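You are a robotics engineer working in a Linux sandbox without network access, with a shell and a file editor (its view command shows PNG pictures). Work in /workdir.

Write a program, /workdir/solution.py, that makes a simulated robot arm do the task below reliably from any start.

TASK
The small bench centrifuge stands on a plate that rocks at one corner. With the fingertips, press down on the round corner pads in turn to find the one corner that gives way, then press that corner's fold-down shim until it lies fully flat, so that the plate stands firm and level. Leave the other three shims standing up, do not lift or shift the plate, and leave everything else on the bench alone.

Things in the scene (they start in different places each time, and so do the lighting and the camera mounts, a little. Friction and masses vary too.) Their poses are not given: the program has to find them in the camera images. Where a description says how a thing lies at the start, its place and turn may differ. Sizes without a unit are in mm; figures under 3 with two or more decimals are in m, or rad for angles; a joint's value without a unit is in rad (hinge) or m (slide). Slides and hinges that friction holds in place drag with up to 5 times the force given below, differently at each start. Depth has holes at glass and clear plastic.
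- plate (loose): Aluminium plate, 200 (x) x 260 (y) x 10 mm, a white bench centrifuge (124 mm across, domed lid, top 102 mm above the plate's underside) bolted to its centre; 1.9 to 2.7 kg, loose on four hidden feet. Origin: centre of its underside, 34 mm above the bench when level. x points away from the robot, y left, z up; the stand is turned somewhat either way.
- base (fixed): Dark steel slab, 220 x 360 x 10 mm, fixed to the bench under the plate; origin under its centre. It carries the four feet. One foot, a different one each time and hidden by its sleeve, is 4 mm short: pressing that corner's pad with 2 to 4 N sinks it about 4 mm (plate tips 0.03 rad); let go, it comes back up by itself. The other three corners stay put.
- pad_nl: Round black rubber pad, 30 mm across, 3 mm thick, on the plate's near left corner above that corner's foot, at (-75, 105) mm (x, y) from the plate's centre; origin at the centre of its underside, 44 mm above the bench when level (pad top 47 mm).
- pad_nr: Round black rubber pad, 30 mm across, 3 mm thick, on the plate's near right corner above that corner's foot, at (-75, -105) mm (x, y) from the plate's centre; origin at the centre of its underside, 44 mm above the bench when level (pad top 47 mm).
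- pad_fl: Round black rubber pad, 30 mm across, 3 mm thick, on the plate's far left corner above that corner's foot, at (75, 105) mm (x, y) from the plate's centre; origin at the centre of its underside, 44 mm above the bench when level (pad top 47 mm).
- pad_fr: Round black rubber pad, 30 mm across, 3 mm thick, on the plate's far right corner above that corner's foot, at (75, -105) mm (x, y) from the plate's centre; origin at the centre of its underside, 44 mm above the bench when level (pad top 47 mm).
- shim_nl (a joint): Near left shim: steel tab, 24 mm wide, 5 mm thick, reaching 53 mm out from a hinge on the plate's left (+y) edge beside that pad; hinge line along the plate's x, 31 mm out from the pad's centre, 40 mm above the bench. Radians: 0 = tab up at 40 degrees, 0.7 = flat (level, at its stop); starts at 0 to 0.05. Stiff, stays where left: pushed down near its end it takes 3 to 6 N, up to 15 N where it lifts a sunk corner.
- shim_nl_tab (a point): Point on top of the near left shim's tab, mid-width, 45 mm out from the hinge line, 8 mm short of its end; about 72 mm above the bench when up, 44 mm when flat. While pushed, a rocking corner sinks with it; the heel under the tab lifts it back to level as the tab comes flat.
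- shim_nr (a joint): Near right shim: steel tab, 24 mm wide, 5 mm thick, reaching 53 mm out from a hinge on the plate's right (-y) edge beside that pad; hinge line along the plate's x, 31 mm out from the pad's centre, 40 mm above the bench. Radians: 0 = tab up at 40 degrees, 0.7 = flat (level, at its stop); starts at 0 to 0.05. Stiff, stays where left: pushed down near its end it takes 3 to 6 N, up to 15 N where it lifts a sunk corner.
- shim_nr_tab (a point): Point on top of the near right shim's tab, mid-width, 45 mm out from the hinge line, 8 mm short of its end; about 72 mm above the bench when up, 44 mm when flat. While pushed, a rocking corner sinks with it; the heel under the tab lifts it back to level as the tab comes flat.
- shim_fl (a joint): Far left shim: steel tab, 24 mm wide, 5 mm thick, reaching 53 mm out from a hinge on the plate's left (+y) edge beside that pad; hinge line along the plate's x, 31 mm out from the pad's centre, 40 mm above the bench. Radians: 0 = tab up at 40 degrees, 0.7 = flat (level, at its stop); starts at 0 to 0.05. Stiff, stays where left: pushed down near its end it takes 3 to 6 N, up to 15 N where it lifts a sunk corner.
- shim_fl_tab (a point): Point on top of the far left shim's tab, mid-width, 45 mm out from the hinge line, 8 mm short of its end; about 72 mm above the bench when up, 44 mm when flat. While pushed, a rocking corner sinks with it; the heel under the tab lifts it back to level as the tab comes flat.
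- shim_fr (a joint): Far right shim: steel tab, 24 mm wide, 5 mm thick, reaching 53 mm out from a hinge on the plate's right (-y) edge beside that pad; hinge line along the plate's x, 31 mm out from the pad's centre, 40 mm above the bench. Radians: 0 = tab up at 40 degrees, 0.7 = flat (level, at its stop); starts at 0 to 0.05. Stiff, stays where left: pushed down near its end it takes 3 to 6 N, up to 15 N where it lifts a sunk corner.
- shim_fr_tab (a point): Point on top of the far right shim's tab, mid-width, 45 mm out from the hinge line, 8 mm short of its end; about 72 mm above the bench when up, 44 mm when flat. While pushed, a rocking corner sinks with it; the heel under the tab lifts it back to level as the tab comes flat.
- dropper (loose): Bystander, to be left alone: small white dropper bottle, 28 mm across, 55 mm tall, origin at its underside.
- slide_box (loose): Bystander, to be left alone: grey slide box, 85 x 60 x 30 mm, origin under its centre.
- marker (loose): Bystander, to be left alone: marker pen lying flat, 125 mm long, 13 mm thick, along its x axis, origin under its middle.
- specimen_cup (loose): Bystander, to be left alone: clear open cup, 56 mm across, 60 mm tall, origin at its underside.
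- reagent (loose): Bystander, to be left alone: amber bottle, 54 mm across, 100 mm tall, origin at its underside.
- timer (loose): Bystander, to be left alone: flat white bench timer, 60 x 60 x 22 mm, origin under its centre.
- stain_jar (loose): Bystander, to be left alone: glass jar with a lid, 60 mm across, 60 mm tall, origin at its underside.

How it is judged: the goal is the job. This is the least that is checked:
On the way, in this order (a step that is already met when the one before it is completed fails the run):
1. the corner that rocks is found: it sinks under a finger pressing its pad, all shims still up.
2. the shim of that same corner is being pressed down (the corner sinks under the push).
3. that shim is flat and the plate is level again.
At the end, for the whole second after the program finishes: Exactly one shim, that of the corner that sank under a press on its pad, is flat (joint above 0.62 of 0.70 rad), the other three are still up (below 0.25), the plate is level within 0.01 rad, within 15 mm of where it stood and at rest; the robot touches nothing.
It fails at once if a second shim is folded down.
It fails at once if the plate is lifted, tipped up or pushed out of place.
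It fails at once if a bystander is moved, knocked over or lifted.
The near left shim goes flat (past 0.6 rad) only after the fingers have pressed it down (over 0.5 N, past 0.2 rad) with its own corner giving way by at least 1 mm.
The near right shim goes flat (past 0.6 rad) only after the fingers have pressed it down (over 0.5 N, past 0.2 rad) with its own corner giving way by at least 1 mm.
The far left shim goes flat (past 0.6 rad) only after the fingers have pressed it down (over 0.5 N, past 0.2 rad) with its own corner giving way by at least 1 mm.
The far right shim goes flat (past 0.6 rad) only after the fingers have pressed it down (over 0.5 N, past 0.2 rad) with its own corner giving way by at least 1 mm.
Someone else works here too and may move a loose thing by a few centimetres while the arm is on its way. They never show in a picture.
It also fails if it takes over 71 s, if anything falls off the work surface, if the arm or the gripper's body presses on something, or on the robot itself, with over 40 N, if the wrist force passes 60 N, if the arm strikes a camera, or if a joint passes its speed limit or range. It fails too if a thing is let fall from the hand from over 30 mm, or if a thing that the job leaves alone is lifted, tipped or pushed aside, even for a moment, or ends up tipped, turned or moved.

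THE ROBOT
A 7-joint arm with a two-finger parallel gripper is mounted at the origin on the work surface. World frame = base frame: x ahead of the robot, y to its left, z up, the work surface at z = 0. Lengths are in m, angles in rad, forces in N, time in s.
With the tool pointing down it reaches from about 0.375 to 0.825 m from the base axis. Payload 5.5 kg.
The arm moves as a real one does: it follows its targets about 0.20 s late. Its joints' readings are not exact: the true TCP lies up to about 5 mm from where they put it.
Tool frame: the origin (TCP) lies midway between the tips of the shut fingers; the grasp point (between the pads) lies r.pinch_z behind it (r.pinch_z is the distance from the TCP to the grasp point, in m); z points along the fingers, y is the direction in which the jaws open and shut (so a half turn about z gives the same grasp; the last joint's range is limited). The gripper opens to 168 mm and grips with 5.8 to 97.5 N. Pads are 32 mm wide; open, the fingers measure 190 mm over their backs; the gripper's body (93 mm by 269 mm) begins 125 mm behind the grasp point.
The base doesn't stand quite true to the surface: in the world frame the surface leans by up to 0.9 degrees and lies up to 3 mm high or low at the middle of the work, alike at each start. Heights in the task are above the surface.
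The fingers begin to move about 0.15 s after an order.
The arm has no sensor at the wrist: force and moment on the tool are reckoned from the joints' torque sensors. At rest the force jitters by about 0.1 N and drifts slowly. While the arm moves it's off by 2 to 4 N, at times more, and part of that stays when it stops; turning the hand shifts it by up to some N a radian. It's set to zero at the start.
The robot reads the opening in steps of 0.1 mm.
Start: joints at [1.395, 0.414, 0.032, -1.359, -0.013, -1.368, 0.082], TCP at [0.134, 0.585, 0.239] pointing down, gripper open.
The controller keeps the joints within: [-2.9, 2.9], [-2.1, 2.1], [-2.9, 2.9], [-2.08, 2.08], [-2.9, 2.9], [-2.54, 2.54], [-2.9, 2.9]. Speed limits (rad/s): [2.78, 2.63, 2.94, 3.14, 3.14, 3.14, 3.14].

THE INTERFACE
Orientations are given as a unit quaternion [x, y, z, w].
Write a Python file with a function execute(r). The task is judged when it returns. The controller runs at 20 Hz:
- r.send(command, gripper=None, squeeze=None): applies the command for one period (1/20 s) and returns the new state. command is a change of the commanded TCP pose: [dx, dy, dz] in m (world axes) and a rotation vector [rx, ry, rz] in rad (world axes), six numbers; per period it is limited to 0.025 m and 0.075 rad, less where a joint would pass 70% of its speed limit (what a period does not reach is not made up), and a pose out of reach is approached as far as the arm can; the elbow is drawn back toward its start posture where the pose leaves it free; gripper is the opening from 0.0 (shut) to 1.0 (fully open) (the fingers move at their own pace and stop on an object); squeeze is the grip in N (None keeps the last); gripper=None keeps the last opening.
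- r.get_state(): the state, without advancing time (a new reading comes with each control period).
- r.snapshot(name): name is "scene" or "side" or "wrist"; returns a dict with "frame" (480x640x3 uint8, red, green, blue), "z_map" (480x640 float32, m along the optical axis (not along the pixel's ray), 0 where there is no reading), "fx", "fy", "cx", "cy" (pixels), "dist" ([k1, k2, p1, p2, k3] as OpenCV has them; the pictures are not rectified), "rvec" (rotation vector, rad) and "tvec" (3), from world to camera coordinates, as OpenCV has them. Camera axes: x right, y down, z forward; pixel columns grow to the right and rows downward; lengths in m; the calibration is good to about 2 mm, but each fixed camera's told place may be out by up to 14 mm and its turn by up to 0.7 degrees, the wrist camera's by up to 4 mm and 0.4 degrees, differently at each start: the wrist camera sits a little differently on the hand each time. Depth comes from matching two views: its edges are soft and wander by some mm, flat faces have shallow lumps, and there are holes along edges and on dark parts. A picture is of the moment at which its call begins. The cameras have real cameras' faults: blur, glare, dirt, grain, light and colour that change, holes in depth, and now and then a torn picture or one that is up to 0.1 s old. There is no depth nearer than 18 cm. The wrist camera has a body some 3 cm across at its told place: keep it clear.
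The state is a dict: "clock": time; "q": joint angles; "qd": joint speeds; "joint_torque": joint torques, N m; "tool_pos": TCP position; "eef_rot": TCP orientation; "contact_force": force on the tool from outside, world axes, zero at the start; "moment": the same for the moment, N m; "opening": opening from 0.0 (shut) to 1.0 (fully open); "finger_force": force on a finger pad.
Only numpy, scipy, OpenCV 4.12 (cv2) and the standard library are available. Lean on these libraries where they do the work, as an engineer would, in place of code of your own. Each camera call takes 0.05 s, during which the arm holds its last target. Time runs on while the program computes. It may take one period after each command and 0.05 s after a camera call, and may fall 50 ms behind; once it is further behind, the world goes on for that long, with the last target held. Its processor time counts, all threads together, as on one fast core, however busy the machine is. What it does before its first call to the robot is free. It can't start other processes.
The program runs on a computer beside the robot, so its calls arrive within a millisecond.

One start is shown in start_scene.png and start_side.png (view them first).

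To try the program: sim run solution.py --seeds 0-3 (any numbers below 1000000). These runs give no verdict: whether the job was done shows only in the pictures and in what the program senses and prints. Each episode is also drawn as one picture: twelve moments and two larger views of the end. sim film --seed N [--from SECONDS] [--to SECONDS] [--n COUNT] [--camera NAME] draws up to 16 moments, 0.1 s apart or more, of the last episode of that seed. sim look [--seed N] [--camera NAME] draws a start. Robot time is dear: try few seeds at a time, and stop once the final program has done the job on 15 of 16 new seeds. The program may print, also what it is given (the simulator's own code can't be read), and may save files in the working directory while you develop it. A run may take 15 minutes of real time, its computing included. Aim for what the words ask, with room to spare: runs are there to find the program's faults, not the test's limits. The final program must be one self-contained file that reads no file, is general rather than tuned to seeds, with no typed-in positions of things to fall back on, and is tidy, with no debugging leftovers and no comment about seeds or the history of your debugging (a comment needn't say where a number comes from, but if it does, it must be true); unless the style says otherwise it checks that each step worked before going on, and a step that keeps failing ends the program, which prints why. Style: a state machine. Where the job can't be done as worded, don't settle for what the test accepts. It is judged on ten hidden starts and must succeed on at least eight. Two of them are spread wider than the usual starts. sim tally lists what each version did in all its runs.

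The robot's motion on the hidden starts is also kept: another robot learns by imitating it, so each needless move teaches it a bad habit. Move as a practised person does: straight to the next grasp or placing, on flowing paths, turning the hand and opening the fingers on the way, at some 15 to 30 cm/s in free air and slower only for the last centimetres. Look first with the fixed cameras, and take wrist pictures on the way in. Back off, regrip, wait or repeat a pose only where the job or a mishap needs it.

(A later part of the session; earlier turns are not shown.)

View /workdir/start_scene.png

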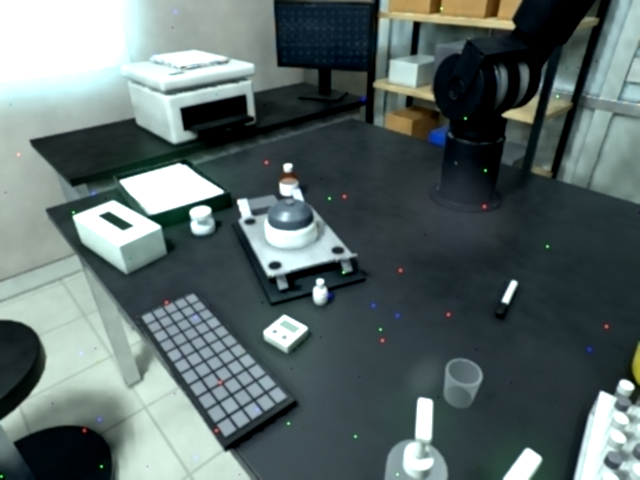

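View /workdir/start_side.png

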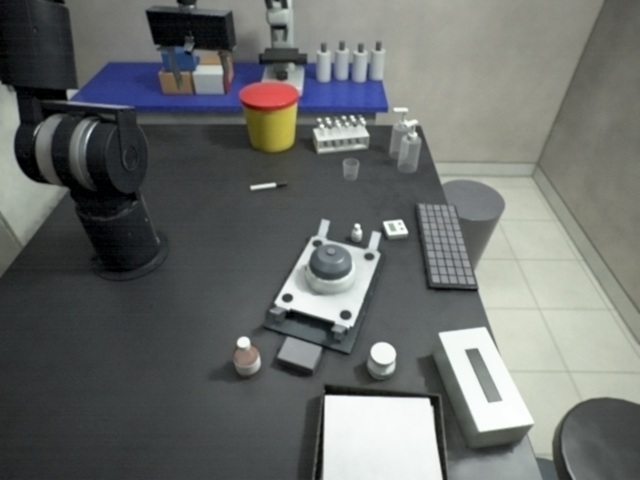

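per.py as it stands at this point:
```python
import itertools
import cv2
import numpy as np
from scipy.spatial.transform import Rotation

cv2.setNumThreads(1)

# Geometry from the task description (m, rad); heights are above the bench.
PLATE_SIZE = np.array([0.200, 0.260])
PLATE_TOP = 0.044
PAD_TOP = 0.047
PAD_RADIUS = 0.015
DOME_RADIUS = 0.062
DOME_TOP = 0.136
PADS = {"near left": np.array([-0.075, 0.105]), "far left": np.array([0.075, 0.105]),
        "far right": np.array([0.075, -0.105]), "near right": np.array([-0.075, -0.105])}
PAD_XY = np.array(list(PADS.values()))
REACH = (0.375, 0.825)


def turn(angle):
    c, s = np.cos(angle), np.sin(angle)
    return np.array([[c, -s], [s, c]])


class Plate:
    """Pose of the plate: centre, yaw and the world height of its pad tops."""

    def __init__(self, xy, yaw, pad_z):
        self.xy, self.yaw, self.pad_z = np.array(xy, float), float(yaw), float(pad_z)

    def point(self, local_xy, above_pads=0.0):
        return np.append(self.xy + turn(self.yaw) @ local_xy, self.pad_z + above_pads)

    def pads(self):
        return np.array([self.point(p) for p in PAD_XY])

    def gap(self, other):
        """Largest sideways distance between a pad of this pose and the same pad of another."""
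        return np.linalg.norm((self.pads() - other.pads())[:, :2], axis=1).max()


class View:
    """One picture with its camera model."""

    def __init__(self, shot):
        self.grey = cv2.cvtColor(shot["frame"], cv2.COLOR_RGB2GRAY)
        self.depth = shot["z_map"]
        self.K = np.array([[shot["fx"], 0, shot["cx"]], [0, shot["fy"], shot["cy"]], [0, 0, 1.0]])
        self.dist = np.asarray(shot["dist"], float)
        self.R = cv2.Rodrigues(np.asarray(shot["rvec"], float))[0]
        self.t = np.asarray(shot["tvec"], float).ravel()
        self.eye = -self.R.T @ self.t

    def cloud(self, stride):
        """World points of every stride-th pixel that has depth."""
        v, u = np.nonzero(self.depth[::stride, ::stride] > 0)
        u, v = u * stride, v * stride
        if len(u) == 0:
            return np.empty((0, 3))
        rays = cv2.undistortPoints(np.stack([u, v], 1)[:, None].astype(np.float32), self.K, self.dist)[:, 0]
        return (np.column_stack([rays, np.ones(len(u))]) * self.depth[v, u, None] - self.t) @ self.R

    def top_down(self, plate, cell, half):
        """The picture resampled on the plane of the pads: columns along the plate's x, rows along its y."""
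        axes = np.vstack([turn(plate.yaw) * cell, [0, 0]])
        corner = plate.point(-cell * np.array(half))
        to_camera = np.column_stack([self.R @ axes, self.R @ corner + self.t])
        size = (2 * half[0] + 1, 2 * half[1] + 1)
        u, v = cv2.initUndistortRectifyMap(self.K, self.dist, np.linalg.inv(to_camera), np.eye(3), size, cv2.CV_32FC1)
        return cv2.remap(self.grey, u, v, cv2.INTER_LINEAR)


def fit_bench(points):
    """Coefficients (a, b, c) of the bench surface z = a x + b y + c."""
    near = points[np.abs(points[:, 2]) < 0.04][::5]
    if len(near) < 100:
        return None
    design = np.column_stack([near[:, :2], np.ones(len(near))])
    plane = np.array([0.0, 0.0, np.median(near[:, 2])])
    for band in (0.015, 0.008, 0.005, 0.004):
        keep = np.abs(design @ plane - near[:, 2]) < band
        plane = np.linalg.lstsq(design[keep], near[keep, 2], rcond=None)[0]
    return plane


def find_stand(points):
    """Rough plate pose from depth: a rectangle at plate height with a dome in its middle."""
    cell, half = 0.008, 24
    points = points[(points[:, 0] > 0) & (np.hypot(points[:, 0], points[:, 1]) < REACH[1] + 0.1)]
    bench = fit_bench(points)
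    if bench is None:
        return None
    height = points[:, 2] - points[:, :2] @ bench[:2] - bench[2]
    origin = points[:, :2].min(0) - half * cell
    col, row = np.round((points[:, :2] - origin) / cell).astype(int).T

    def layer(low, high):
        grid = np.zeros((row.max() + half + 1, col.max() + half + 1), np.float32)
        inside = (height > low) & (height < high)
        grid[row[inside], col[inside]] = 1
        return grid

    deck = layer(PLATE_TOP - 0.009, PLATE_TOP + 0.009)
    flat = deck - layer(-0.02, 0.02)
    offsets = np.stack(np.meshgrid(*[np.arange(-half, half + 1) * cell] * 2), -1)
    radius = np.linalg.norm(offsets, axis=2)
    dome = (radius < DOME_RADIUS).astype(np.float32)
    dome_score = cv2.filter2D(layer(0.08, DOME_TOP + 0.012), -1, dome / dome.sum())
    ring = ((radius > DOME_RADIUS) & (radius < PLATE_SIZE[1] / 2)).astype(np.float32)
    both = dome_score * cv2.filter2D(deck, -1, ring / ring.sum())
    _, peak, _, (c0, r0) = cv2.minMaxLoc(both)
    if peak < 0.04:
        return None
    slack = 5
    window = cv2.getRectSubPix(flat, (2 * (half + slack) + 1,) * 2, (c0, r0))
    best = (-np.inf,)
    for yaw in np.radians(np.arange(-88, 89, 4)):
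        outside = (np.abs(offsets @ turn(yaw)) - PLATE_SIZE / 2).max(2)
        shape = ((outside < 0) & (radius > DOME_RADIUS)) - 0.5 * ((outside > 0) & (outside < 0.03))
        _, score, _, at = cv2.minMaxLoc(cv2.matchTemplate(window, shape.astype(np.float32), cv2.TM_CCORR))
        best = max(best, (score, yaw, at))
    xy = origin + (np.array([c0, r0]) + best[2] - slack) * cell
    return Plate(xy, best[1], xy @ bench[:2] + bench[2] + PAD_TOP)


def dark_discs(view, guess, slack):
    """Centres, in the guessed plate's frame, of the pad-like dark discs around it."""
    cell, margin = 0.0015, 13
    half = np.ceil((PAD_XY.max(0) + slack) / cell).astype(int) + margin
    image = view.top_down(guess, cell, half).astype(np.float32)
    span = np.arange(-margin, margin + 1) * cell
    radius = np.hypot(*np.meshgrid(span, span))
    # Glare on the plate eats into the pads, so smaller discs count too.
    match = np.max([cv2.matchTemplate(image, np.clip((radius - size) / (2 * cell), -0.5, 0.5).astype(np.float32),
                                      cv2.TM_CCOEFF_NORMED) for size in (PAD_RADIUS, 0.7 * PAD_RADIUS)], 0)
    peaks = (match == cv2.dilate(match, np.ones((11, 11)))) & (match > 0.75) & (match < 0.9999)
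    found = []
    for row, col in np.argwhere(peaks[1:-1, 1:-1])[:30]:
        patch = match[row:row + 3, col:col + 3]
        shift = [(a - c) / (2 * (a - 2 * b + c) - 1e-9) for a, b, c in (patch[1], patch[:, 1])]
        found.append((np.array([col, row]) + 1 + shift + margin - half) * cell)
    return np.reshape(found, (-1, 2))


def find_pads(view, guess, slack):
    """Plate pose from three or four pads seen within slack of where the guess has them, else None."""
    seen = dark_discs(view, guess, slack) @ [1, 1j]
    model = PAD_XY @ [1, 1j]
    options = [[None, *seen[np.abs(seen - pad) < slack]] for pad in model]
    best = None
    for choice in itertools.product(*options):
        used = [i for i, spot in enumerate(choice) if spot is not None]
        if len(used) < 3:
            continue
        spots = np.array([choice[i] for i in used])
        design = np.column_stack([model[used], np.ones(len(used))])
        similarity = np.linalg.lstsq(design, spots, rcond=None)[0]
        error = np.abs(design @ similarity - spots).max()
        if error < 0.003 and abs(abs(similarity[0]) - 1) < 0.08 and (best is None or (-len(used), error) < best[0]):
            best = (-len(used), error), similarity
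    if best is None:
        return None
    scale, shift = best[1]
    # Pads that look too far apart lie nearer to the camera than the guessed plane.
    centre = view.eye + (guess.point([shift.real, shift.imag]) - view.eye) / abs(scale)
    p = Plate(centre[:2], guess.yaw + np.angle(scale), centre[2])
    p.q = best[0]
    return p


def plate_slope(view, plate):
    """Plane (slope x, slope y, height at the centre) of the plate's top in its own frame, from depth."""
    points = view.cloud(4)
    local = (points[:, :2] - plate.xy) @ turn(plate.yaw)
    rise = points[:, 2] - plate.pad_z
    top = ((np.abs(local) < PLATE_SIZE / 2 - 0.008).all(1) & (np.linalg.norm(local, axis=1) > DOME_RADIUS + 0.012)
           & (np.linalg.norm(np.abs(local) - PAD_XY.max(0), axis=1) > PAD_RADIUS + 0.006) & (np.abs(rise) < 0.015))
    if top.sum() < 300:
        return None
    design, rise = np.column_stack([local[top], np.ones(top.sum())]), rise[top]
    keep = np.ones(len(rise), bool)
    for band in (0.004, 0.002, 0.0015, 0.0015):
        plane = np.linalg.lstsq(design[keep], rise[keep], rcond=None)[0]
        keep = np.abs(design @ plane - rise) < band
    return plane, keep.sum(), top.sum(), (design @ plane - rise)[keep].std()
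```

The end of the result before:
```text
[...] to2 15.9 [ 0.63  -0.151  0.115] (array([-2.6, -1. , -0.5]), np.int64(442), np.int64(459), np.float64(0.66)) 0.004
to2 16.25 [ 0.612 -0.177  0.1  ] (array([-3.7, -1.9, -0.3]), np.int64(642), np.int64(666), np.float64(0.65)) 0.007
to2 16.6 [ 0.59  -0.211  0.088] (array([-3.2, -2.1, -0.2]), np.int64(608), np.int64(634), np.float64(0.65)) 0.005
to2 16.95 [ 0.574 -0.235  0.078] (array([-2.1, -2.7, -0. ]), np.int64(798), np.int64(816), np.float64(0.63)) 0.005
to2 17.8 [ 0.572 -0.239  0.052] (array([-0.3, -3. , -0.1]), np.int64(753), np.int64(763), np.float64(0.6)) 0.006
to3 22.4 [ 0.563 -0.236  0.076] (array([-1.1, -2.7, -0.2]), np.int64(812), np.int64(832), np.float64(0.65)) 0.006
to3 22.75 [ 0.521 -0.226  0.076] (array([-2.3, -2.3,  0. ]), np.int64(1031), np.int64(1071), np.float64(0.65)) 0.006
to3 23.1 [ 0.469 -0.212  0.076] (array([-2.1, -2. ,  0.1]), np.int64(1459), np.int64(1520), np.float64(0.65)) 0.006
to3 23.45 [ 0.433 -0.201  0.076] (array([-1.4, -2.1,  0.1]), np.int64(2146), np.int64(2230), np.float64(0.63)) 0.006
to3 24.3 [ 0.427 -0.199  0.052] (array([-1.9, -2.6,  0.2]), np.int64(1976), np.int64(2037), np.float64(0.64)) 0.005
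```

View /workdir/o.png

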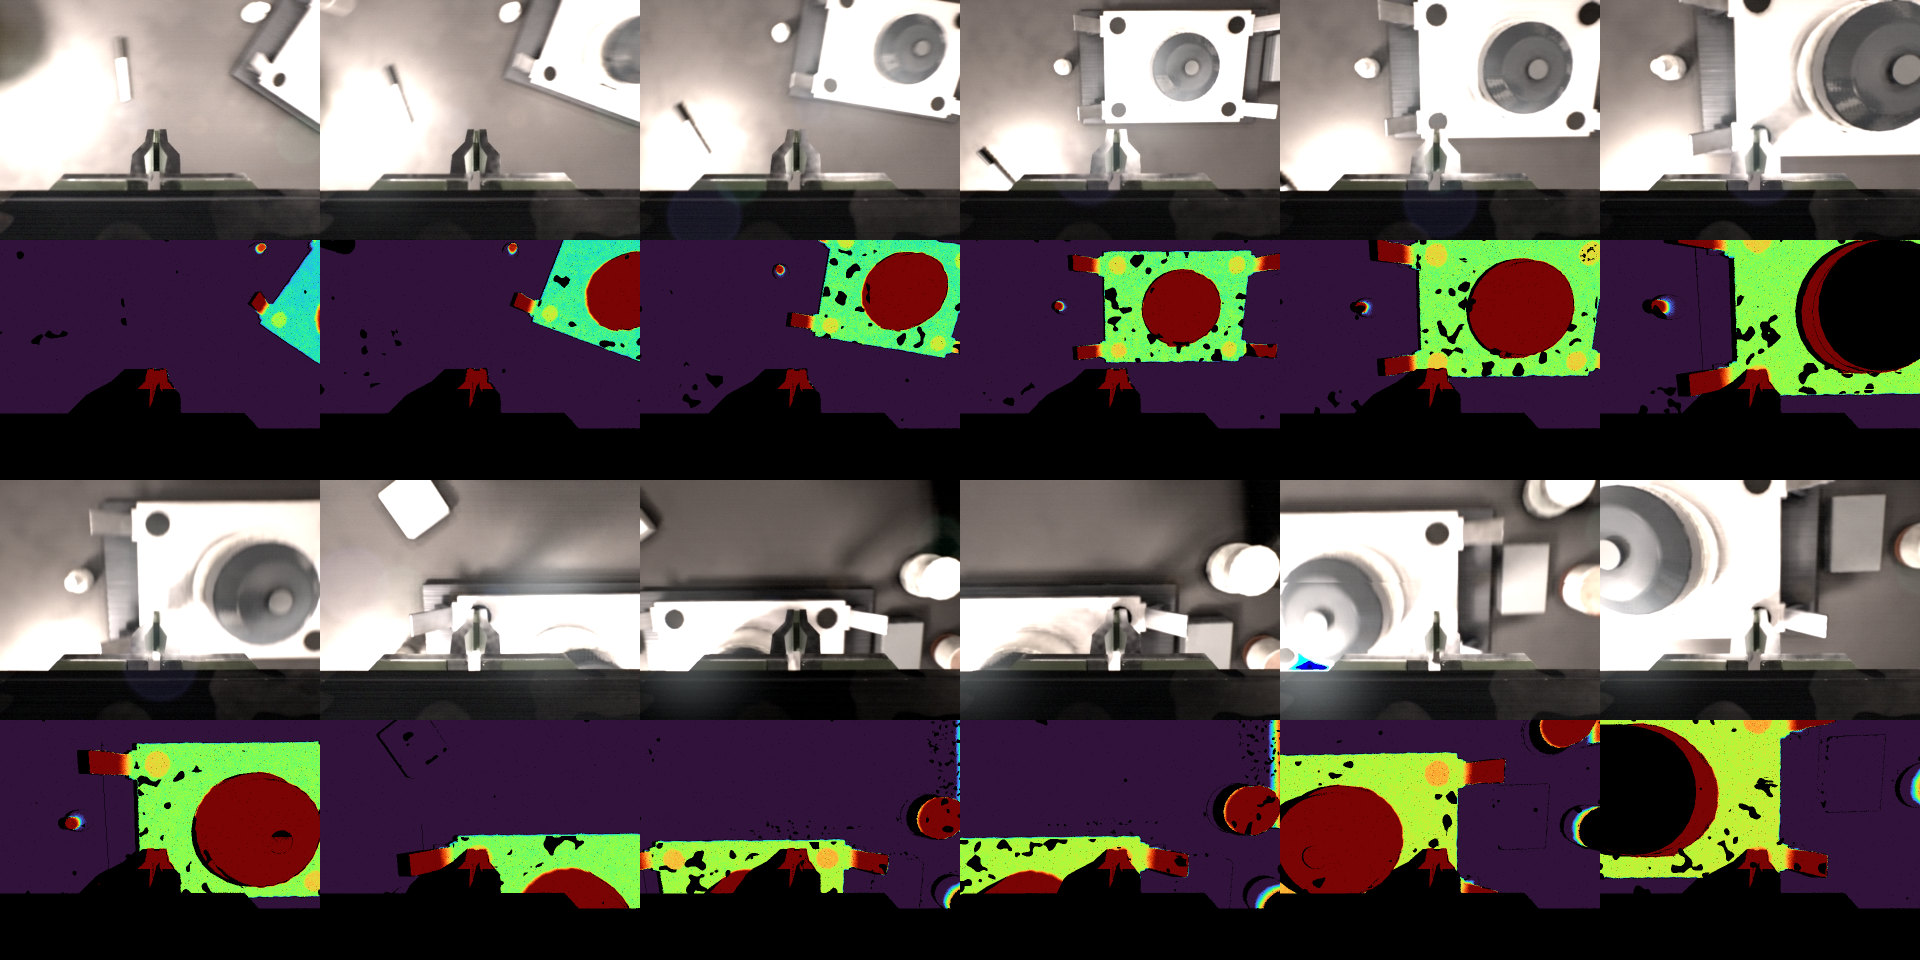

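```bash
cd /workdir; cat > t4.py <<'E'
import pickle,glob,time
from per import *
log,shots,pl=pickle.load(open(sorted(glob.glob('data/ex1*'))[0],'rb'))
tag,s,sh=shots[10]
P=View(sh).cloud(1);T=(P-s['tool_pos'])@Rotation.from_quat(s['eef_rot']).as_matrix()
T=T[(T[:,2]<.02)&(abs(T[:,1])<.06)]
for z in np.arange(.005,-.07,-.005):
    m=(T[:,2]<z)&(T[:,2]>z-.005)
    if m.sum()>3:print(round(z*1e3),m.sum(),np.round(np.percentile(T[m,0],[2,50,98])*1e3,1),np.round(np.percentile(T[m,1],[1,99])*1e3,1))
a=cv2.resize(sh['frame'][230:400,200:420,::-1],None,fx=4,fy=4)
ims=[]
for k in range(6):
    d=pickle.load(open(f'data/cap{k}.pkl','rb'))
    P=np.vstack([View(d[n]).cloud(1) for n in('scene','side')])
    G=np.zeros((340,300),'f4');i=((P[:,0]+.2)/.004).astype(int);j=((.9-P[:,1])/.004).astype(int);m=(i>=0)&(i<300)&(j>=0)&(j<340)&(P[:,2]<.235)
    np.maximum.at(G,(j[m],i[m]),P[m,2]);H=cv2.applyColorMap(np.clip(G/.25*255,0,255).astype('u1'),cv2.COLORMAP_TURBO)
    cv2.circle(H,(int(.334/.004),int(.315/.004)),4,(255,255,255));ims.append(H)
    m=(abs(P[:,0]-.3)<.08)&(abs(P[:,1]-.7)<.1)&(P[:,2]<.23);print(np.percentile(P[m,2],95))
cv2.imwrite('o.png',np.hstack([a,np.vstack([np.hstack(ims[:3]),np.hstack(ims[3:])])]))
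E
python3 t4.py
```

View /workdir/o.png

```text
5 9 [-7.1  9.3 10.1] [ 6.5 15.3]
0 35 [ 1.9 11.1 11.6] [-10.7  12.3]
-5 86 [ 8.9 11.3 11.9] [-10.3  10.3]
-10 96 [ 9.7 11.4 12.2] [-10.8   9.7]
-15 112 [ 8.8 11.4 12. ] [-10.5  11.5]
-20 113 [ 2.  11.3 11.9] [-10.4  13.8]
-25 126 [ 9.9 11.3 12. ] [-10.7  10.8]
-30 136 [10.1 11.3 11.9] [-10.7  10.4]
-35 130 [ 9.8 11.3 11.8] [-10.4  10.4]
-40 179 [ 5.3 11.3 11.9] [-10.2  12.3]
-45 203 [-0.3 10.6 12.2] [-10.1  11.4]
-50 157 [ 0.4 11.8 12.5] [-12.   12.3]
-55 219 [-0.6 11.8 12.5] [-12.9  14. ]
-60 342 [-1.5 11.6 12.3] [-14.2  13.3]
-65 49 [-3.7  0.6 12. ] [-15.  12.]
0.195959939943413
0.2193995831685102
0.21557964671729937
0.20702445855469323
0.21970010117693936
0.2256434281402404
```

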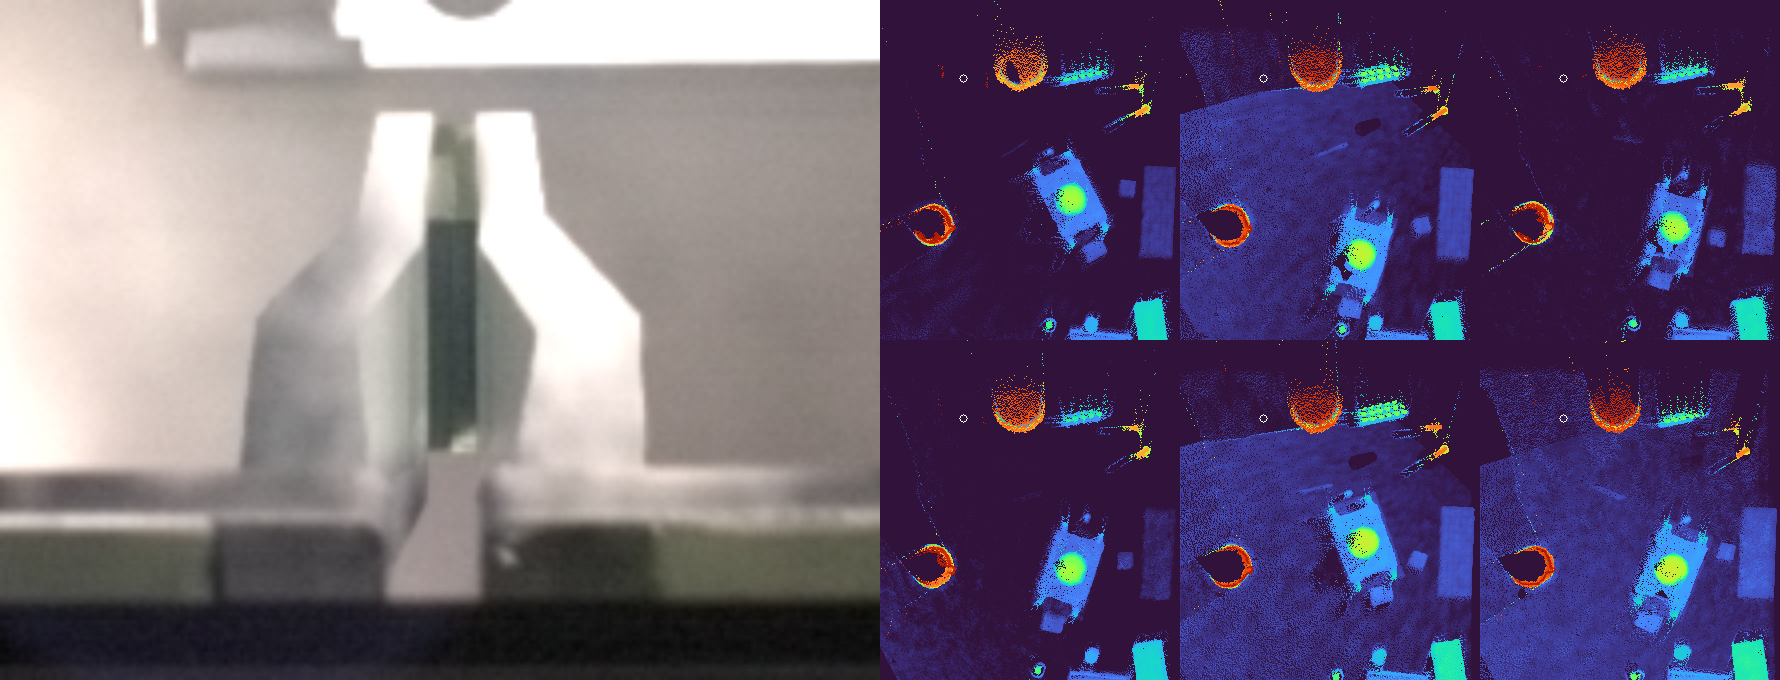

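```bash
cd /workdir; cat > solution.py <<'E'
"""Find the rocking corner of the centrifuge's plate and fold that corner's shim flat.

The fixed cameras give a rough pose of the plate and the wrist camera refines it on the way in.
The shut fingertips press the pads in turn until each meets a hard stop; wrist depth taken before
and during the press shows whether the plate tipped. The shim of the corner that sank is then
pushed down along its arc, and the result is checked while the hand rises.
"""
import itertools

import cv2
import numpy as np
from scipy.spatial.transform import Rotation

# Geometry from the task description (m, rad); heights are above the bench.
PLATE_SIZE = np.array([0.200, 0.260])
PLATE_TOP = 0.044
PAD_THICKNESS = 0.003
PAD_RADIUS = 0.015
DOME_RADIUS = 0.062
DOME_TOP = 0.136
CORNERS = ("near left", "far left", "far right", "near right")
PAD_XY = np.array([[-0.075, 0.105], [0.075, 0.105], [0.075, -0.105], [-0.075, -0.105]])
ROCK = 0.004                 # how far the loose corner sinks
HINGE_Y = 0.136              # hinge line from the plate's centre
TAB_LENGTH = 0.053
TAB_END_UP = 0.033           # end of a raised tab above the plate's top, which a flat tab is level with
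HINGE_DEPTH = 0.004          # hinge line below the plate's top
MAX_REACH = 0.825

# Motion (m, s, N).
PERIOD = 0.05
TRAVEL_SPEED = 0.30
HOP_SPEED = 0.20
FOLD_SPEED = 0.020
TOUCH_SPEED = 0.0035         # the arm is stiff and late: a hard stop must be met slowly
ACCELERATION = 0.6
EASE_TIME = 0.18
FIRST_HOVER = 0.008          # creep starts this far above a pad while the camera's height error is unknown
HOVER = 0.005
PAD_FORCE = 6.5              # well over what sinks the loose corner
TAB_INSET = 0.005            # fingertip centre inside the tab's end
MAX_TRIES = 3
UP = np.array([0.0, 0.0, 1.0])


class Failure(Exception):
    """The job cannot go on."""


def turn(angle):
    c, s = np.cos(angle), np.sin(angle)
    return np.array([[c, -s], [s, c]])


# ---------------------------------------------------------------- perception

class Plate:
    """Pose of the plate. Its top is the plane z = top . (x, y, 1), with x and y in its own frame."""

    def __init__(self, xy, yaw, top):
        self.xy, self.yaw, self.top = np.array(xy, float), float(yaw), np.array(top, float)

    def height(self, local):
        return np.asarray(local) @ self.top[:2] + self.top[2]

    def point(self, local, above=0.0):
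        return np.append(self.xy + turn(self.yaw) @ local, self.height(local) + above)

    def to_local(self, points):
        """World points as plate x, plate y and world z."""
        return np.column_stack([(points[:, :2] - self.xy) @ turn(self.yaw), points[:, 2]])

    def gap(self, other):
        """Largest sideways distance between a pad of this pose and the same pad of another."""
        return max(np.linalg.norm((self.point(p) - other.point(p))[:2]) for p in PAD_XY)


class View:
    """One picture with its camera model and the world points of every stride-th depth pixel."""

    def __init__(self, shot, stride):
        self.grey = cv2.cvtColor(shot["frame"], cv2.COLOR_RGB2GRAY)
        self.K = np.array([[shot["fx"], 0, shot["cx"]], [0, shot["fy"], shot["cy"]], [0, 0, 1.0]])
        self.dist = np.asarray(shot["dist"], float)
        self.R = cv2.Rodrigues(np.asarray(shot["rvec"], float))[0]
        self.t = np.asarray(shot["tvec"], float).ravel()
        self.points = np.empty((0, 3))
        pixels = np.argwhere(shot["z_map"][::stride, ::stride] > 0) * stride
        if len(pixels):
            rays = cv2.undistortPoints(pixels[:, None, ::-1].astype(np.float32), self.K, self.dist)[:, 0]
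            depth = shot["z_map"][pixels[:, 0], pixels[:, 1], None]
            self.points = (np.column_stack([rays, np.ones(len(rays))]) * depth - self.t) @ self.R

    def top_down(self, plate, cell, half):
        """The picture resampled on the plane of the pads: columns along the plate's x, rows along its y."""
        axes = np.vstack([turn(plate.yaw), plate.top[:2]]) * cell
        corner = plate.point(-cell * half, PAD_THICKNESS)
        to_camera = np.column_stack([self.R @ axes, self.R @ corner + self.t])
        size = tuple(int(n) for n in 2 * half + 1)
        u, v = cv2.initUndistortRectifyMap(self.K, self.dist, np.linalg.inv(to_camera), np.eye(3), size, cv2.CV_32FC1)
        return cv2.remap(self.grey, u, v, cv2.INTER_LINEAR)


def fit_plane(points, bands):
    """Coefficients of z = a x + b y + c, fitted to the points within narrowing bands; None if too few."""
    if len(points) < 100:
        return None
    design = np.column_stack([points[:, :2], np.ones(len(points))])
    plane = np.array([0.0, 0.0, np.median(points[:, 2])])
    for band in bands:
        keep = np.abs(design @ plane - points[:, 2]) < band
        if keep.sum() < 80:
            return None
        plane = np.linalg.lstsq(design[keep], points[keep, 2], rcond=None)[0]
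    return plane


def find_stand(view):
    """Rough plate pose from depth: a rectangle at plate height with a dome in its middle. Returns (score, pose)."""
    cell, half, slack = 0.008, 24, 5
    points = view.points
    points = points[(points[:, 0] > 0) & (np.hypot(points[:, 0], points[:, 1]) < MAX_REACH + 0.1)]
    bench = fit_plane(points[np.abs(points[:, 2]) < 0.04][::5], (0.015, 0.008, 0.005, 0.004))
    if bench is None:
        return 0.0, None
    height = points[:, 2] - points[:, :2] @ bench[:2] - bench[2]
    origin = points[:, :2].min(0) - half * cell
    col, row = np.round((points[:, :2] - origin) / cell).astype(int).T

    def layer(low, high):
        grid = np.zeros((row.max() + half + 1, col.max() + half + 1), np.float32)
        inside = (height > low) & (height < high)
        grid[row[inside], col[inside]] = 1
        return grid

    def share(grid, region):
        return cv2.filter2D(grid, -1, region / region.sum())

    offsets = np.stack(np.meshgrid(*[np.arange(-half, half + 1) * cell] * 2), -1)
    radius = np.linalg.norm(offsets, axis=2)
    deck = layer(PLATE_TOP - 0.009, PLATE_TOP + 0.009)
    likeness = (share(layer(0.08, DOME_TOP + 0.012), radius < DOME_RADIUS)
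                * share(deck, (radius > DOME_RADIUS) & (radius < PLATE_SIZE[1] / 2)))
    _, score, _, centre = cv2.minMaxLoc(likeness)
    window = cv2.getRectSubPix(deck - layer(-0.02, 0.02), (2 * (half + slack) + 1,) * 2, centre)
    fits = []
    for yaw in np.radians(np.arange(-88, 89, 4)):
        outside = (np.abs(offsets @ turn(yaw)) - PLATE_SIZE / 2).max(2)
        shape = ((outside < 0) & (radius > DOME_RADIUS)) - 0.5 * ((outside > 0) & (outside < 0.03))
        _, fit, _, at = cv2.minMaxLoc(cv2.matchTemplate(window, shape.astype(np.float32), cv2.TM_CCORR))
        fits.append((fit, yaw, at))
    _, yaw, at = max(fits)
    xy = origin + (np.array(centre) + at - slack) * cell
    return score, Plate(xy, yaw, [0, 0, xy @ bench[:2] + bench[2] + PLATE_TOP])


def deck_points(view, plate):
    """Depth points, in the plate's frame, that lie over the bare part of its top."""
    points = plate.to_local(view.points)
    xy = points[:, :2]
    return points[(np.abs(xy) < PLATE_SIZE / 2 - 0.008).all(1)
                  & (np.linalg.norm(xy, axis=1) > DOME_RADIUS + 0.012)
                  & (np.linalg.norm(np.abs(xy) - PAD_XY.max(0), axis=1) > PAD_RADIUS + 0.006)]


def measure_top(view, plate, tolerance):
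    """The pose with the plane of its top measured anew, or None where too little of it shows."""
    points = deck_points(view, plate)
    points = points[np.abs(points[:, 2] - plate.height(points[:, :2])) < tolerance]
    top = fit_plane(points, (0.005, 0.003, 0.002, 0.002))
    if top is None or np.hypot(*top[:2]) > 0.06:
        return None
    return Plate(plate.xy, plate.yaw, top)


def measure_sink(view, plate, pad):
    """How far a corner lies below the plate's known top, which tips about the other diagonal; None if unseen."""
    points = deck_points(view, plate)
    drop = plate.height(points[:, :2]) - points[:, 2]
    lever = (points[:, :2] / pad).mean(1)
    telling = (np.abs(lever) > 0.35) & (np.abs(drop) < 2.5 * ROCK)
    if telling.sum() < 40:
        return None
    return float(np.median(drop[telling] / lever[telling]))


def measure_tab(view, plate, pad):
    """Angle by which a shim's tab stands up from flat, or None if it does not show."""
    points = plate.to_local(view.points)
    out = points[:, 1] * np.sign(pad[1]) - HINGE_Y
    rise = points[:, 2] - plate.height(points[:, :2])
    on_tab = ((np.abs(points[:, 0] - pad[0]) < 0.008) & (out > 0.020) & (out < 0.036)
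              & (rise > -0.010) & (rise < TAB_END_UP + 0.005))
    if on_tab.sum() < 6:
        return None
    return float(np.median(np.arctan2(rise[on_tab], out[on_tab])))


def dark_discs(view, guess, slack):
    """Centres, in the guessed plate's frame, of the pad-like dark discs around it."""
    cell, margin = 0.0015, 13
    half = np.ceil((PAD_XY.max(0) + slack) / cell).astype(int) + margin
    image = view.top_down(guess, cell, half).astype(np.float32)
    span = np.arange(-margin, margin + 1) * cell
    radius = np.hypot(*np.meshgrid(span, span))
    # Glare on the plate eats into the pads, so smaller discs count too.
    discs = [np.clip((radius - size) / (2 * cell), -0.5, 0.5).astype(np.float32)
             for size in (PAD_RADIUS, 0.7 * PAD_RADIUS)]
    match = np.max([cv2.matchTemplate(image, disc, cv2.TM_CCOEFF_NORMED) for disc in discs], 0)
    peaks = (match == cv2.dilate(match, np.ones((11, 11)))) & (match > 0.78) & (match < 0.9999)
    found = []
    for row, col in np.argwhere(peaks[1:-1, 1:-1])[:20]:
        patch = match[row:row + 3, col:col + 3]
        shift = [(a - c) / (2 * (a - 2 * b + c) - 1e-9) for a, b, c in (patch[1], patch[:, 1])]
        found.append((np.array([col, row]) + 1 + shift + margin - half) * cell)
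    return np.reshape(found, (-1, 2))


def find_plate(view, guess, slack=0.06):
    """Plate pose from its top in depth and two or more pads within slack of the guess, else None."""
    guess = measure_top(view, guess, 0.025)
    if guess is None:
        return None
    seen = dark_discs(view, guess, slack) @ [1, 1j]
    model = PAD_XY @ [1, 1j]
    fits = []
    for choice in itertools.product(*[[None, *seen[np.abs(seen - pad) < slack][:3]] for pad in model]):
        used = [i for i, spot in enumerate(choice) if spot is not None]
        if len(used) < 2:
            continue
        spots, pads = np.array([choice[i] for i in used]), model[used]
        yaw = np.angle(np.vdot(pads - pads.mean(), spots - spots.mean()))
        offsets = spots - pads * np.exp(1j * yaw)
        shift = offsets.mean()
        error = np.abs(offsets - shift).max()
        if error < 0.0025 and abs(yaw) < 0.3:
            fits.append((-len(used), error, yaw, shift.real, shift.imag))
    if not fits:
        return None
    _, _, yaw, *shift = min(fits)
    centre = guess.point(shift)
    return measure_top(view, Plate(centre[:2], guess.yaw + yaw, [0, 0, centre[2]]), 0.012)


# -------------------------------------------------------------------- motion

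def bezier_tail(controls, u):
    """Control points of the part of a Bezier curve that lies beyond parameter u."""
    tail, level = [controls[-1]], controls
    while len(level) > 1:
        level = (1 - u) * level[:-1] + u * level[1:]
        tail.append(level[-1])
    return np.array(tail[::-1])


def bezier_lengths(controls, u):
    """Arc length from the start of a Bezier curve to each parameter in u."""
    level = np.repeat(controls[:, None], len(u), 1)
    while len(level) > 1:
        level = (1 - u[:, None]) * level[:-1] + u[:, None] * level[1:]
    return np.append(0, np.cumsum(np.linalg.norm(np.diff(level[0], axis=0), axis=1)))


def braking_speed(distance, end_speed):
    """The speed from which the arm eases down to end_speed within the distance."""
    distance = max(distance, 0.0)
    return min(np.sqrt(end_speed ** 2 + 2 * ACCELERATION * distance), end_speed + distance / EASE_TIME)


class Arm:
    """Keeps the commanded pose and moves it smoothly, with the fingers shut."""

    def __init__(self, robot):
        self.robot = robot
        self.state = robot.get_state()
        self.target = np.array(self.state["tool_pos"], float)
        self.rotation = Rotation.from_quat(self.state["eef_rot"])
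        self.speed = 0.0

    @property
    def position(self):
        return np.asarray(self.state["tool_pos"])

    @property
    def force(self):
        return self.state["contact_force"][2]

    def step(self, target, spin=(0.0, 0.0, 0.0)):
        move = target - self.target
        self.state = self.robot.send(np.concatenate([move, spin]), gripper=0.0)
        self.target = np.array(target)
        self.rotation = Rotation.from_rotvec(spin) * self.rotation
        self.speed = np.linalg.norm(move) / PERIOD

    def hold(self, periods):
        for _ in range(periods):
            self.step(self.target)

    def look(self):
        return View(self.robot.snapshot("wrist"), 3)

    def glide(self, controls, top_speed, end_speed=0.02, yaw=None, steer=None):
        """Follow a Bezier curve from the present target, turning the hand to yaw on the way.

        steer, called each period, returns a shift for the last three control points and the yaw to reach.
        """
        controls = np.array([self.target, *controls])
        grid = np.linspace(0, 1, 60) ** 2
        while True:
            if steer:
                shift, yaw = steer()
                controls[-3:] += shift
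            lengths = bezier_lengths(controls, grid)
            speed = min(top_speed, self.speed + ACCELERATION * PERIOD, braking_speed(lengths[-1], end_speed))
            advance = min(speed * PERIOD, lengths[-1])
            spin = np.zeros(3)
            if yaw is not None:
                spin = (Rotation.from_euler("xz", [np.pi, yaw]) * self.rotation.inv()).as_rotvec()
                spin *= min(advance / max(lengths[-1] - 0.12, 0.4 * lengths[-1], 1e-6), 1.0,
                            0.06 / max(np.linalg.norm(spin), 1e-6))
            controls = bezier_tail(controls, np.interp(advance, lengths, grid))
            self.step(controls[0], spin)
            if advance >= lengths[-1]:
                return


# ------------------------------------------------------------- state machine

class Job:
    """Each state is a method that returns the next state, or None when the job is done."""

    def __init__(self, robot):
        self.robot = robot
        self.arm = Arm(robot)
        self.plate = None
        self.corner = 0
        self.height_error = None      # fingertip height at a touch, less the height the wrist camera gave
        self.setbacks = {}

    def run(self):
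        state = self.locate
        while state is not None:
            state = state()

    def retry(self, state, reason):
        self.setbacks[reason] = self.setbacks.get(reason, 0) + 1
        if self.setbacks[reason] >= MAX_TRIES:
            raise Failure(reason)
        print(f"Trying again: {reason}.")
        return state

    @property
    def pad(self):
        return PAD_XY[self.corner]

    def tip_point(self, local, above):
        """Where to send the fingertips for a point given on the plate."""
        return self.plate.point(local, above + (self.height_error or 0.0))

    def hover_point(self):
        return self.tip_point(self.pad, PAD_THICKNESS + (FIRST_HOVER if self.height_error is None else HOVER))

    def tab_point(self, above):
        """Fingertip point on the arc of the tab's end, with the corner sunk, at a height above the plate's top."""
        rise = np.clip(above + ROCK, 0.0, TAB_END_UP) + HINGE_DEPTH
        out = HINGE_Y + np.sqrt(TAB_LENGTH ** 2 - rise ** 2) - TAB_INSET
        return self.tip_point([self.pad[0], np.sign(self.pad[1]) * out], above)

    def locate(self):
        """Rough pose of the plate from the fixed cameras."""
        views = [View(self.robot.snapshot(name), 2) for name in ("scene", "side")]
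        (score, best), (_, other) = sorted((find_stand(view) for view in views), key=lambda found: -found[0])
        print("DBG scores", score, _)
        if score < 0.08:
            return self.retry(self.locate, "the fixed cameras do not show the plate")
        if other is not None and best.gap(other) < 0.06:
            best = Plate((best.xy + other.xy) / 2, (best.yaw + other.yaw) / 2, (best.top + other.top) / 2)
        self.plate = best
        return self.approach

    def approach(self):
        """Swing over to the pad and come down on it, steering by wrist pictures."""
        arm, fixes, ticks = self.arm, [], itertools.count()
        aim = self.hover_point()

        def steer():
            nonlocal aim
            away = arm.position - aim
            if np.hypot(*away[:2]) < 0.12 and away[2] > 0.05 and next(ticks) % 4 == 0:
                fix = find_plate(arm.look(), self.plate)
                print("DBG", round(arm.state["clock"], 2), away.round(3), fix and (fix.xy.round(4), round(fix.yaw, 4), fix.top.round(4)))
                if fix is not None:
                    fixes.append(fix)
                    self.plate = fix
            shift = self.hover_point() - aim
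            shift *= min(1.0, 0.004 / max(np.linalg.norm(shift), 1e-9))
            aim = aim + shift
            return shift, self.plate.yaw

        high = np.append(aim[:2], max(arm.target[2], aim[2] + 0.18))
        arm.glide([(arm.target + high) / 2, high, high, high, aim], TRAVEL_SPEED, TOUCH_SPEED, steer=steer)
        return self.press_pad

    def press_pad(self):
        """Creep down on the pad until it stops the fingers, and see whether its corner sank."""
        arm = self.arm
        floor = self.tip_point(self.pad, PAD_THICKNESS - ROCK - FIRST_HOVER)[2]
        free, resting = [arm.force], None
        while arm.force - np.median(free) < PAD_FORCE:
            if arm.target[2] < floor:
                return self.retry(self.back_off, f"the fingers do not meet the {CORNERS[self.corner]} pad")
            arm.step(arm.target - TOUCH_SPEED * PERIOD * UP)
            if len(free) < 7:
                free.append(arm.force)
            if resting is None and len(free) >= 5:
                resting = measure_top(arm.look(), self.plate, 0.010)
        arm.step(arm.target + 3 * TOUCH_SPEED * PERIOD * UP)
        sink = measure_sink(arm.look(), resting, self.pad)
        self.plate = resting
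        error = arm.position[2] + sink - self.plate.point(self.pad, PAD_THICKNESS)[2]
        print("DBG", CORNERS[self.corner], "sink", sink, "err", error, resting.top.round(4))
        self.height_error = error
        if sink > ROCK / 2:
            return self.reach_shim
        self.corner += 1
        if self.corner == 4:
            raise Failure("none")
        return self.hop_to_pad

    def hop_to_pad(self):
        """Arc over to the next pad, swinging wide of the centrifuge where it stands between."""
        start, end = PAD_XY[self.corner - 1], self.pad
        middle = (start + end) / 2
        wide = middle * max(0.0, (DOME_RADIUS + 0.06) / np.linalg.norm(middle) - 1)
        lift = 0.03 + 0.6 * np.linalg.norm(wide)
        self.arm.glide([self.tip_point(start, 0.035),
                        self.tip_point(0.8 * start + 0.2 * end + wide, lift),
                        self.tip_point(0.2 * start + 0.8 * end + wide, lift),
                        self.tip_point(end, 0.04), self.hover_point()], HOP_SPEED, TOUCH_SPEED)
        return self.press_pad

    def reach_shim(self):
        """Arc from the pad to just above the end of its shim's tab."""
        above_tab = self.tab_point(TAB_END_UP + 0.004)
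        self.arm.glide([self.tip_point(self.pad, 0.055), above_tab + 0.022 * UP, above_tab], HOP_SPEED, FOLD_SPEED)
        return self.fold_shim

    def fold_shim(self):
        arm = self.arm
        above, free = TAB_END_UP + 0.004, arm.force
        while arm.force - free < 22 and above > -0.003:
            above -= PERIOD * min(FOLD_SPEED, braking_speed(above - 0.002, TOUCH_SPEED))
            arm.step(self.tab_point(above))
        arm.step(arm.target + 3 * TOUCH_SPEED * PERIOD * UP)
        print("DBG fold", above, arm.position[2] - self.tab_point(0)[2], self.tab_point(0)[2], measure_sink(arm.look(), self.plate, self.pad))
        return self.withdraw

    def withdraw(self):
        arm = self.arm
        arm.glide([arm.target + 0.12 * UP], HOP_SPEED)
        arm.hold(4)
        view = arm.look()
        plate = measure_top(view, self.plate, 0.01)
        print("DBG end", plate.top.round(4), [measure_tab(view, plate, p) for p in PAD_XY])


def execute(r):
    cv2.setNumThreads(1)
    try:
        Job(r).run()
    except Failure as reason:
        print(f"Stopped: {reason}.")
E
cat > tail.py <<'E'

_execute = execute
def execute(r):
    import pickle, sys
    log, shots = [], []
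    def who():
        f = sys._getframe()
        while f:
            if f.f_back and f.f_back.f_code.co_name == 'run': return f.f_code.co_name
            f = f.f_back
    class W:
        pinch_z = r.pinch_z
        get_state = staticmethod(r.get_state)
        def send(self, c, **k):
            s = r.send(c, **k); log.append((who(), np.array(c), s)); return s
        def snapshot(self, n):
            s0 = r.get_state(); sh = r.snapshot(n); shots.append((who(), n, s0, sh)); return sh
    try: _execute(W())
    finally:
        t = r.get_state()['clock']
        W().snapshot('scene'); W().snapshot('side')
        name = 'data/run_%d.pkl' % (abs(shots[0][3]['tvec'][0]) * 1e6)
        pickle.dump((log, shots), open(name, 'wb')); print(name, 'clock', t)
E
cat > dev.sh <<'E'
cat solution.py tail.py > dev.py; sim run dev.py --seeds $1
E
sh dev.sh 0-2
```

```text
seed 0: ran (21.2 s)
  peaks (forces smoothed over 0.04 s; joint_speed as a share of its limit): {'wrist_N': 27.45, 'joint_speed': 0.25}
  printed:
    DBG scores 0.3502098619937897 0.32419002056121826
    DBG 2.4 [-0.056  0.092  0.179] (array([ 0.5269, -0.1179]), -0.2708, array([-0.0052,  0.0008,  0.0427]))
    DBG 2.65 [-0.03   0.039  0.173] (array([ 0.5266, -0.1179]), -0.2672, array([-0.0031,  0.0018,  0.0435]))
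    DBG 2.9 [-0.004  0.002  0.136] (array([ 0.5272, -0.1182]), -0.2702, array([-0.0024,  0.0012,  0.044 ]))
    DBG 3.15 [-0.    -0.003  0.078] (array([ 0.5271, -0.1184]), -0.2693, array([-0.002 ,  0.0002,  0.0443]))
    DBG near left sink 5.5338742136165216e-05 err 0.0003954751084314298 [-0.002  -0.0004  0.0446]
    DBG far left sink 5.514242382722046e-05 err 0.000506276714381089 [-0.0024 -0.0013  0.0445]
    DBG far right sink 0.003585393090804612 err 0.00045666215687772266 [-0.0031 -0.0033  0.0456]
    DBG fold -0.0026632148988551922 -0.00038691690093571596 0.04645704971301444 -0.00019694819270831468
    DBG end [-0.0011 -0.0033  0.0456] [None, None, -0.008474790784809038, None]
    data/run_408299.pkl clock 19.8
seed 1: ran (24.3 s)
  peaks (forces smoothed over 0.04 s; joint_speed as a share of its limit): {'wrist_N': 29.0, 'joint_speed': 0.21}
  printed:
    DBG scores 0.4010743796825409 0.3880140781402588
    DBG 2.15 [-0.075  0.093  0.191] (array([ 0.5561, -0.009 ]), -0.3147, array([-0.0043, -0.0023,  0.042 ]))
    DBG 2.4 [-0.032  0.04   0.178] (array([ 0.5568, -0.0091]), -0.3153, array([-0.0043, -0.0027,  0.0424]))
    DBG 2.65 [-0.002  0.004  0.148] (array([ 0.5575, -0.0092]), -0.3165, array([-0.0023, -0.0027,  0.0427]))
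    DBG 2.9 [ 0.001 -0.004  0.091] (array([ 0.5579, -0.0092]), -0.3168, array([-0.0025, -0.0033,  0.043 ]))
    DBG near left sink 0.00010232551025119967 err 0.0011637064465907648 [-0.002  -0.0036  0.0434]
    DBG far left sink 3.493551634606954e-05 err 0.001187088895984685 [-0.0042 -0.004   0.0434]
    DBG far right sink 8.550603022830337e-06 err 0.001140997393009012 [-0.0028 -0.0058  0.0438]
    DBG near right sink 0.003494344752132471 err 0.001022995078918551 [-0.0017 -0.0048  0.0438]
    DBG fold -0.0023132148988551926 -0.0002316994207126541 0.04583585808773108 -7.972137132766437e-05
    DBG end [-0.0019 -0.0045  0.0437] [None, None, 0.6803062737169374, 0.0006973565589059496]
    data/run_403262.pkl clock 22.9
seed 2: ran (21.35 s)
  peaks (forces smoothed over 0.04 s; joint_speed as a share of its limit): {'wrist_N': 21.2, 'joint_speed': 0.21}
  printed:
    DBG scores 0.3695988059043884 0.2051703929901123
    DBG 2.15 [-0.073  0.088  0.189] (array([ 0.5679, -0.0209]), -0.2497, array([-0.0014, -0.0057,  0.0428]))
    DBG 2.4 [-0.031  0.054  0.178] (array([ 0.5678, -0.0216]), -0.2472, array([-0.001 , -0.0067,  0.0428]))
    DBG 2.65 [-0.     0.022  0.146] (array([ 0.568, -0.021]), -0.2461, array([-0.0008, -0.0072,  0.0429]))
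    DBG 2.9 [0.003 0.001 0.092] (array([ 0.568 , -0.0209]), -0.246, array([-0.0008, -0.0075,  0.043 ]))
    DBG near left sink 0.00010505013235343551 err 0.0018834683562105464 [-0.0014 -0.0075  0.0432]
    DBG far left sink 0.00013751864673711926 err 0.0020434412952498385 [-0.0025 -0.0089  0.043 ]
    DBG far right sink 0.0037276090968178365 err 0.0020201961464780746 [ 0.0008 -0.0104  0.0422]
    DBG fold -0.003013214898855192 -0.0009099470906614587 0.0462176379830377 0.000671196219377471
    DBG end [-0.0009 -0.0108  0.0419] [None, None, -0.010856961713767571, None]
    data/run_427353.pkl clock 19.95
seed 0 drawn, picture: /workdir/pics/film_12_0.png
seed 1 drawn, picture: /workdir/pics/film_12_1.png
seed 2 drawn, picture: /workdir/pics/film_12_2.png
3 run
```

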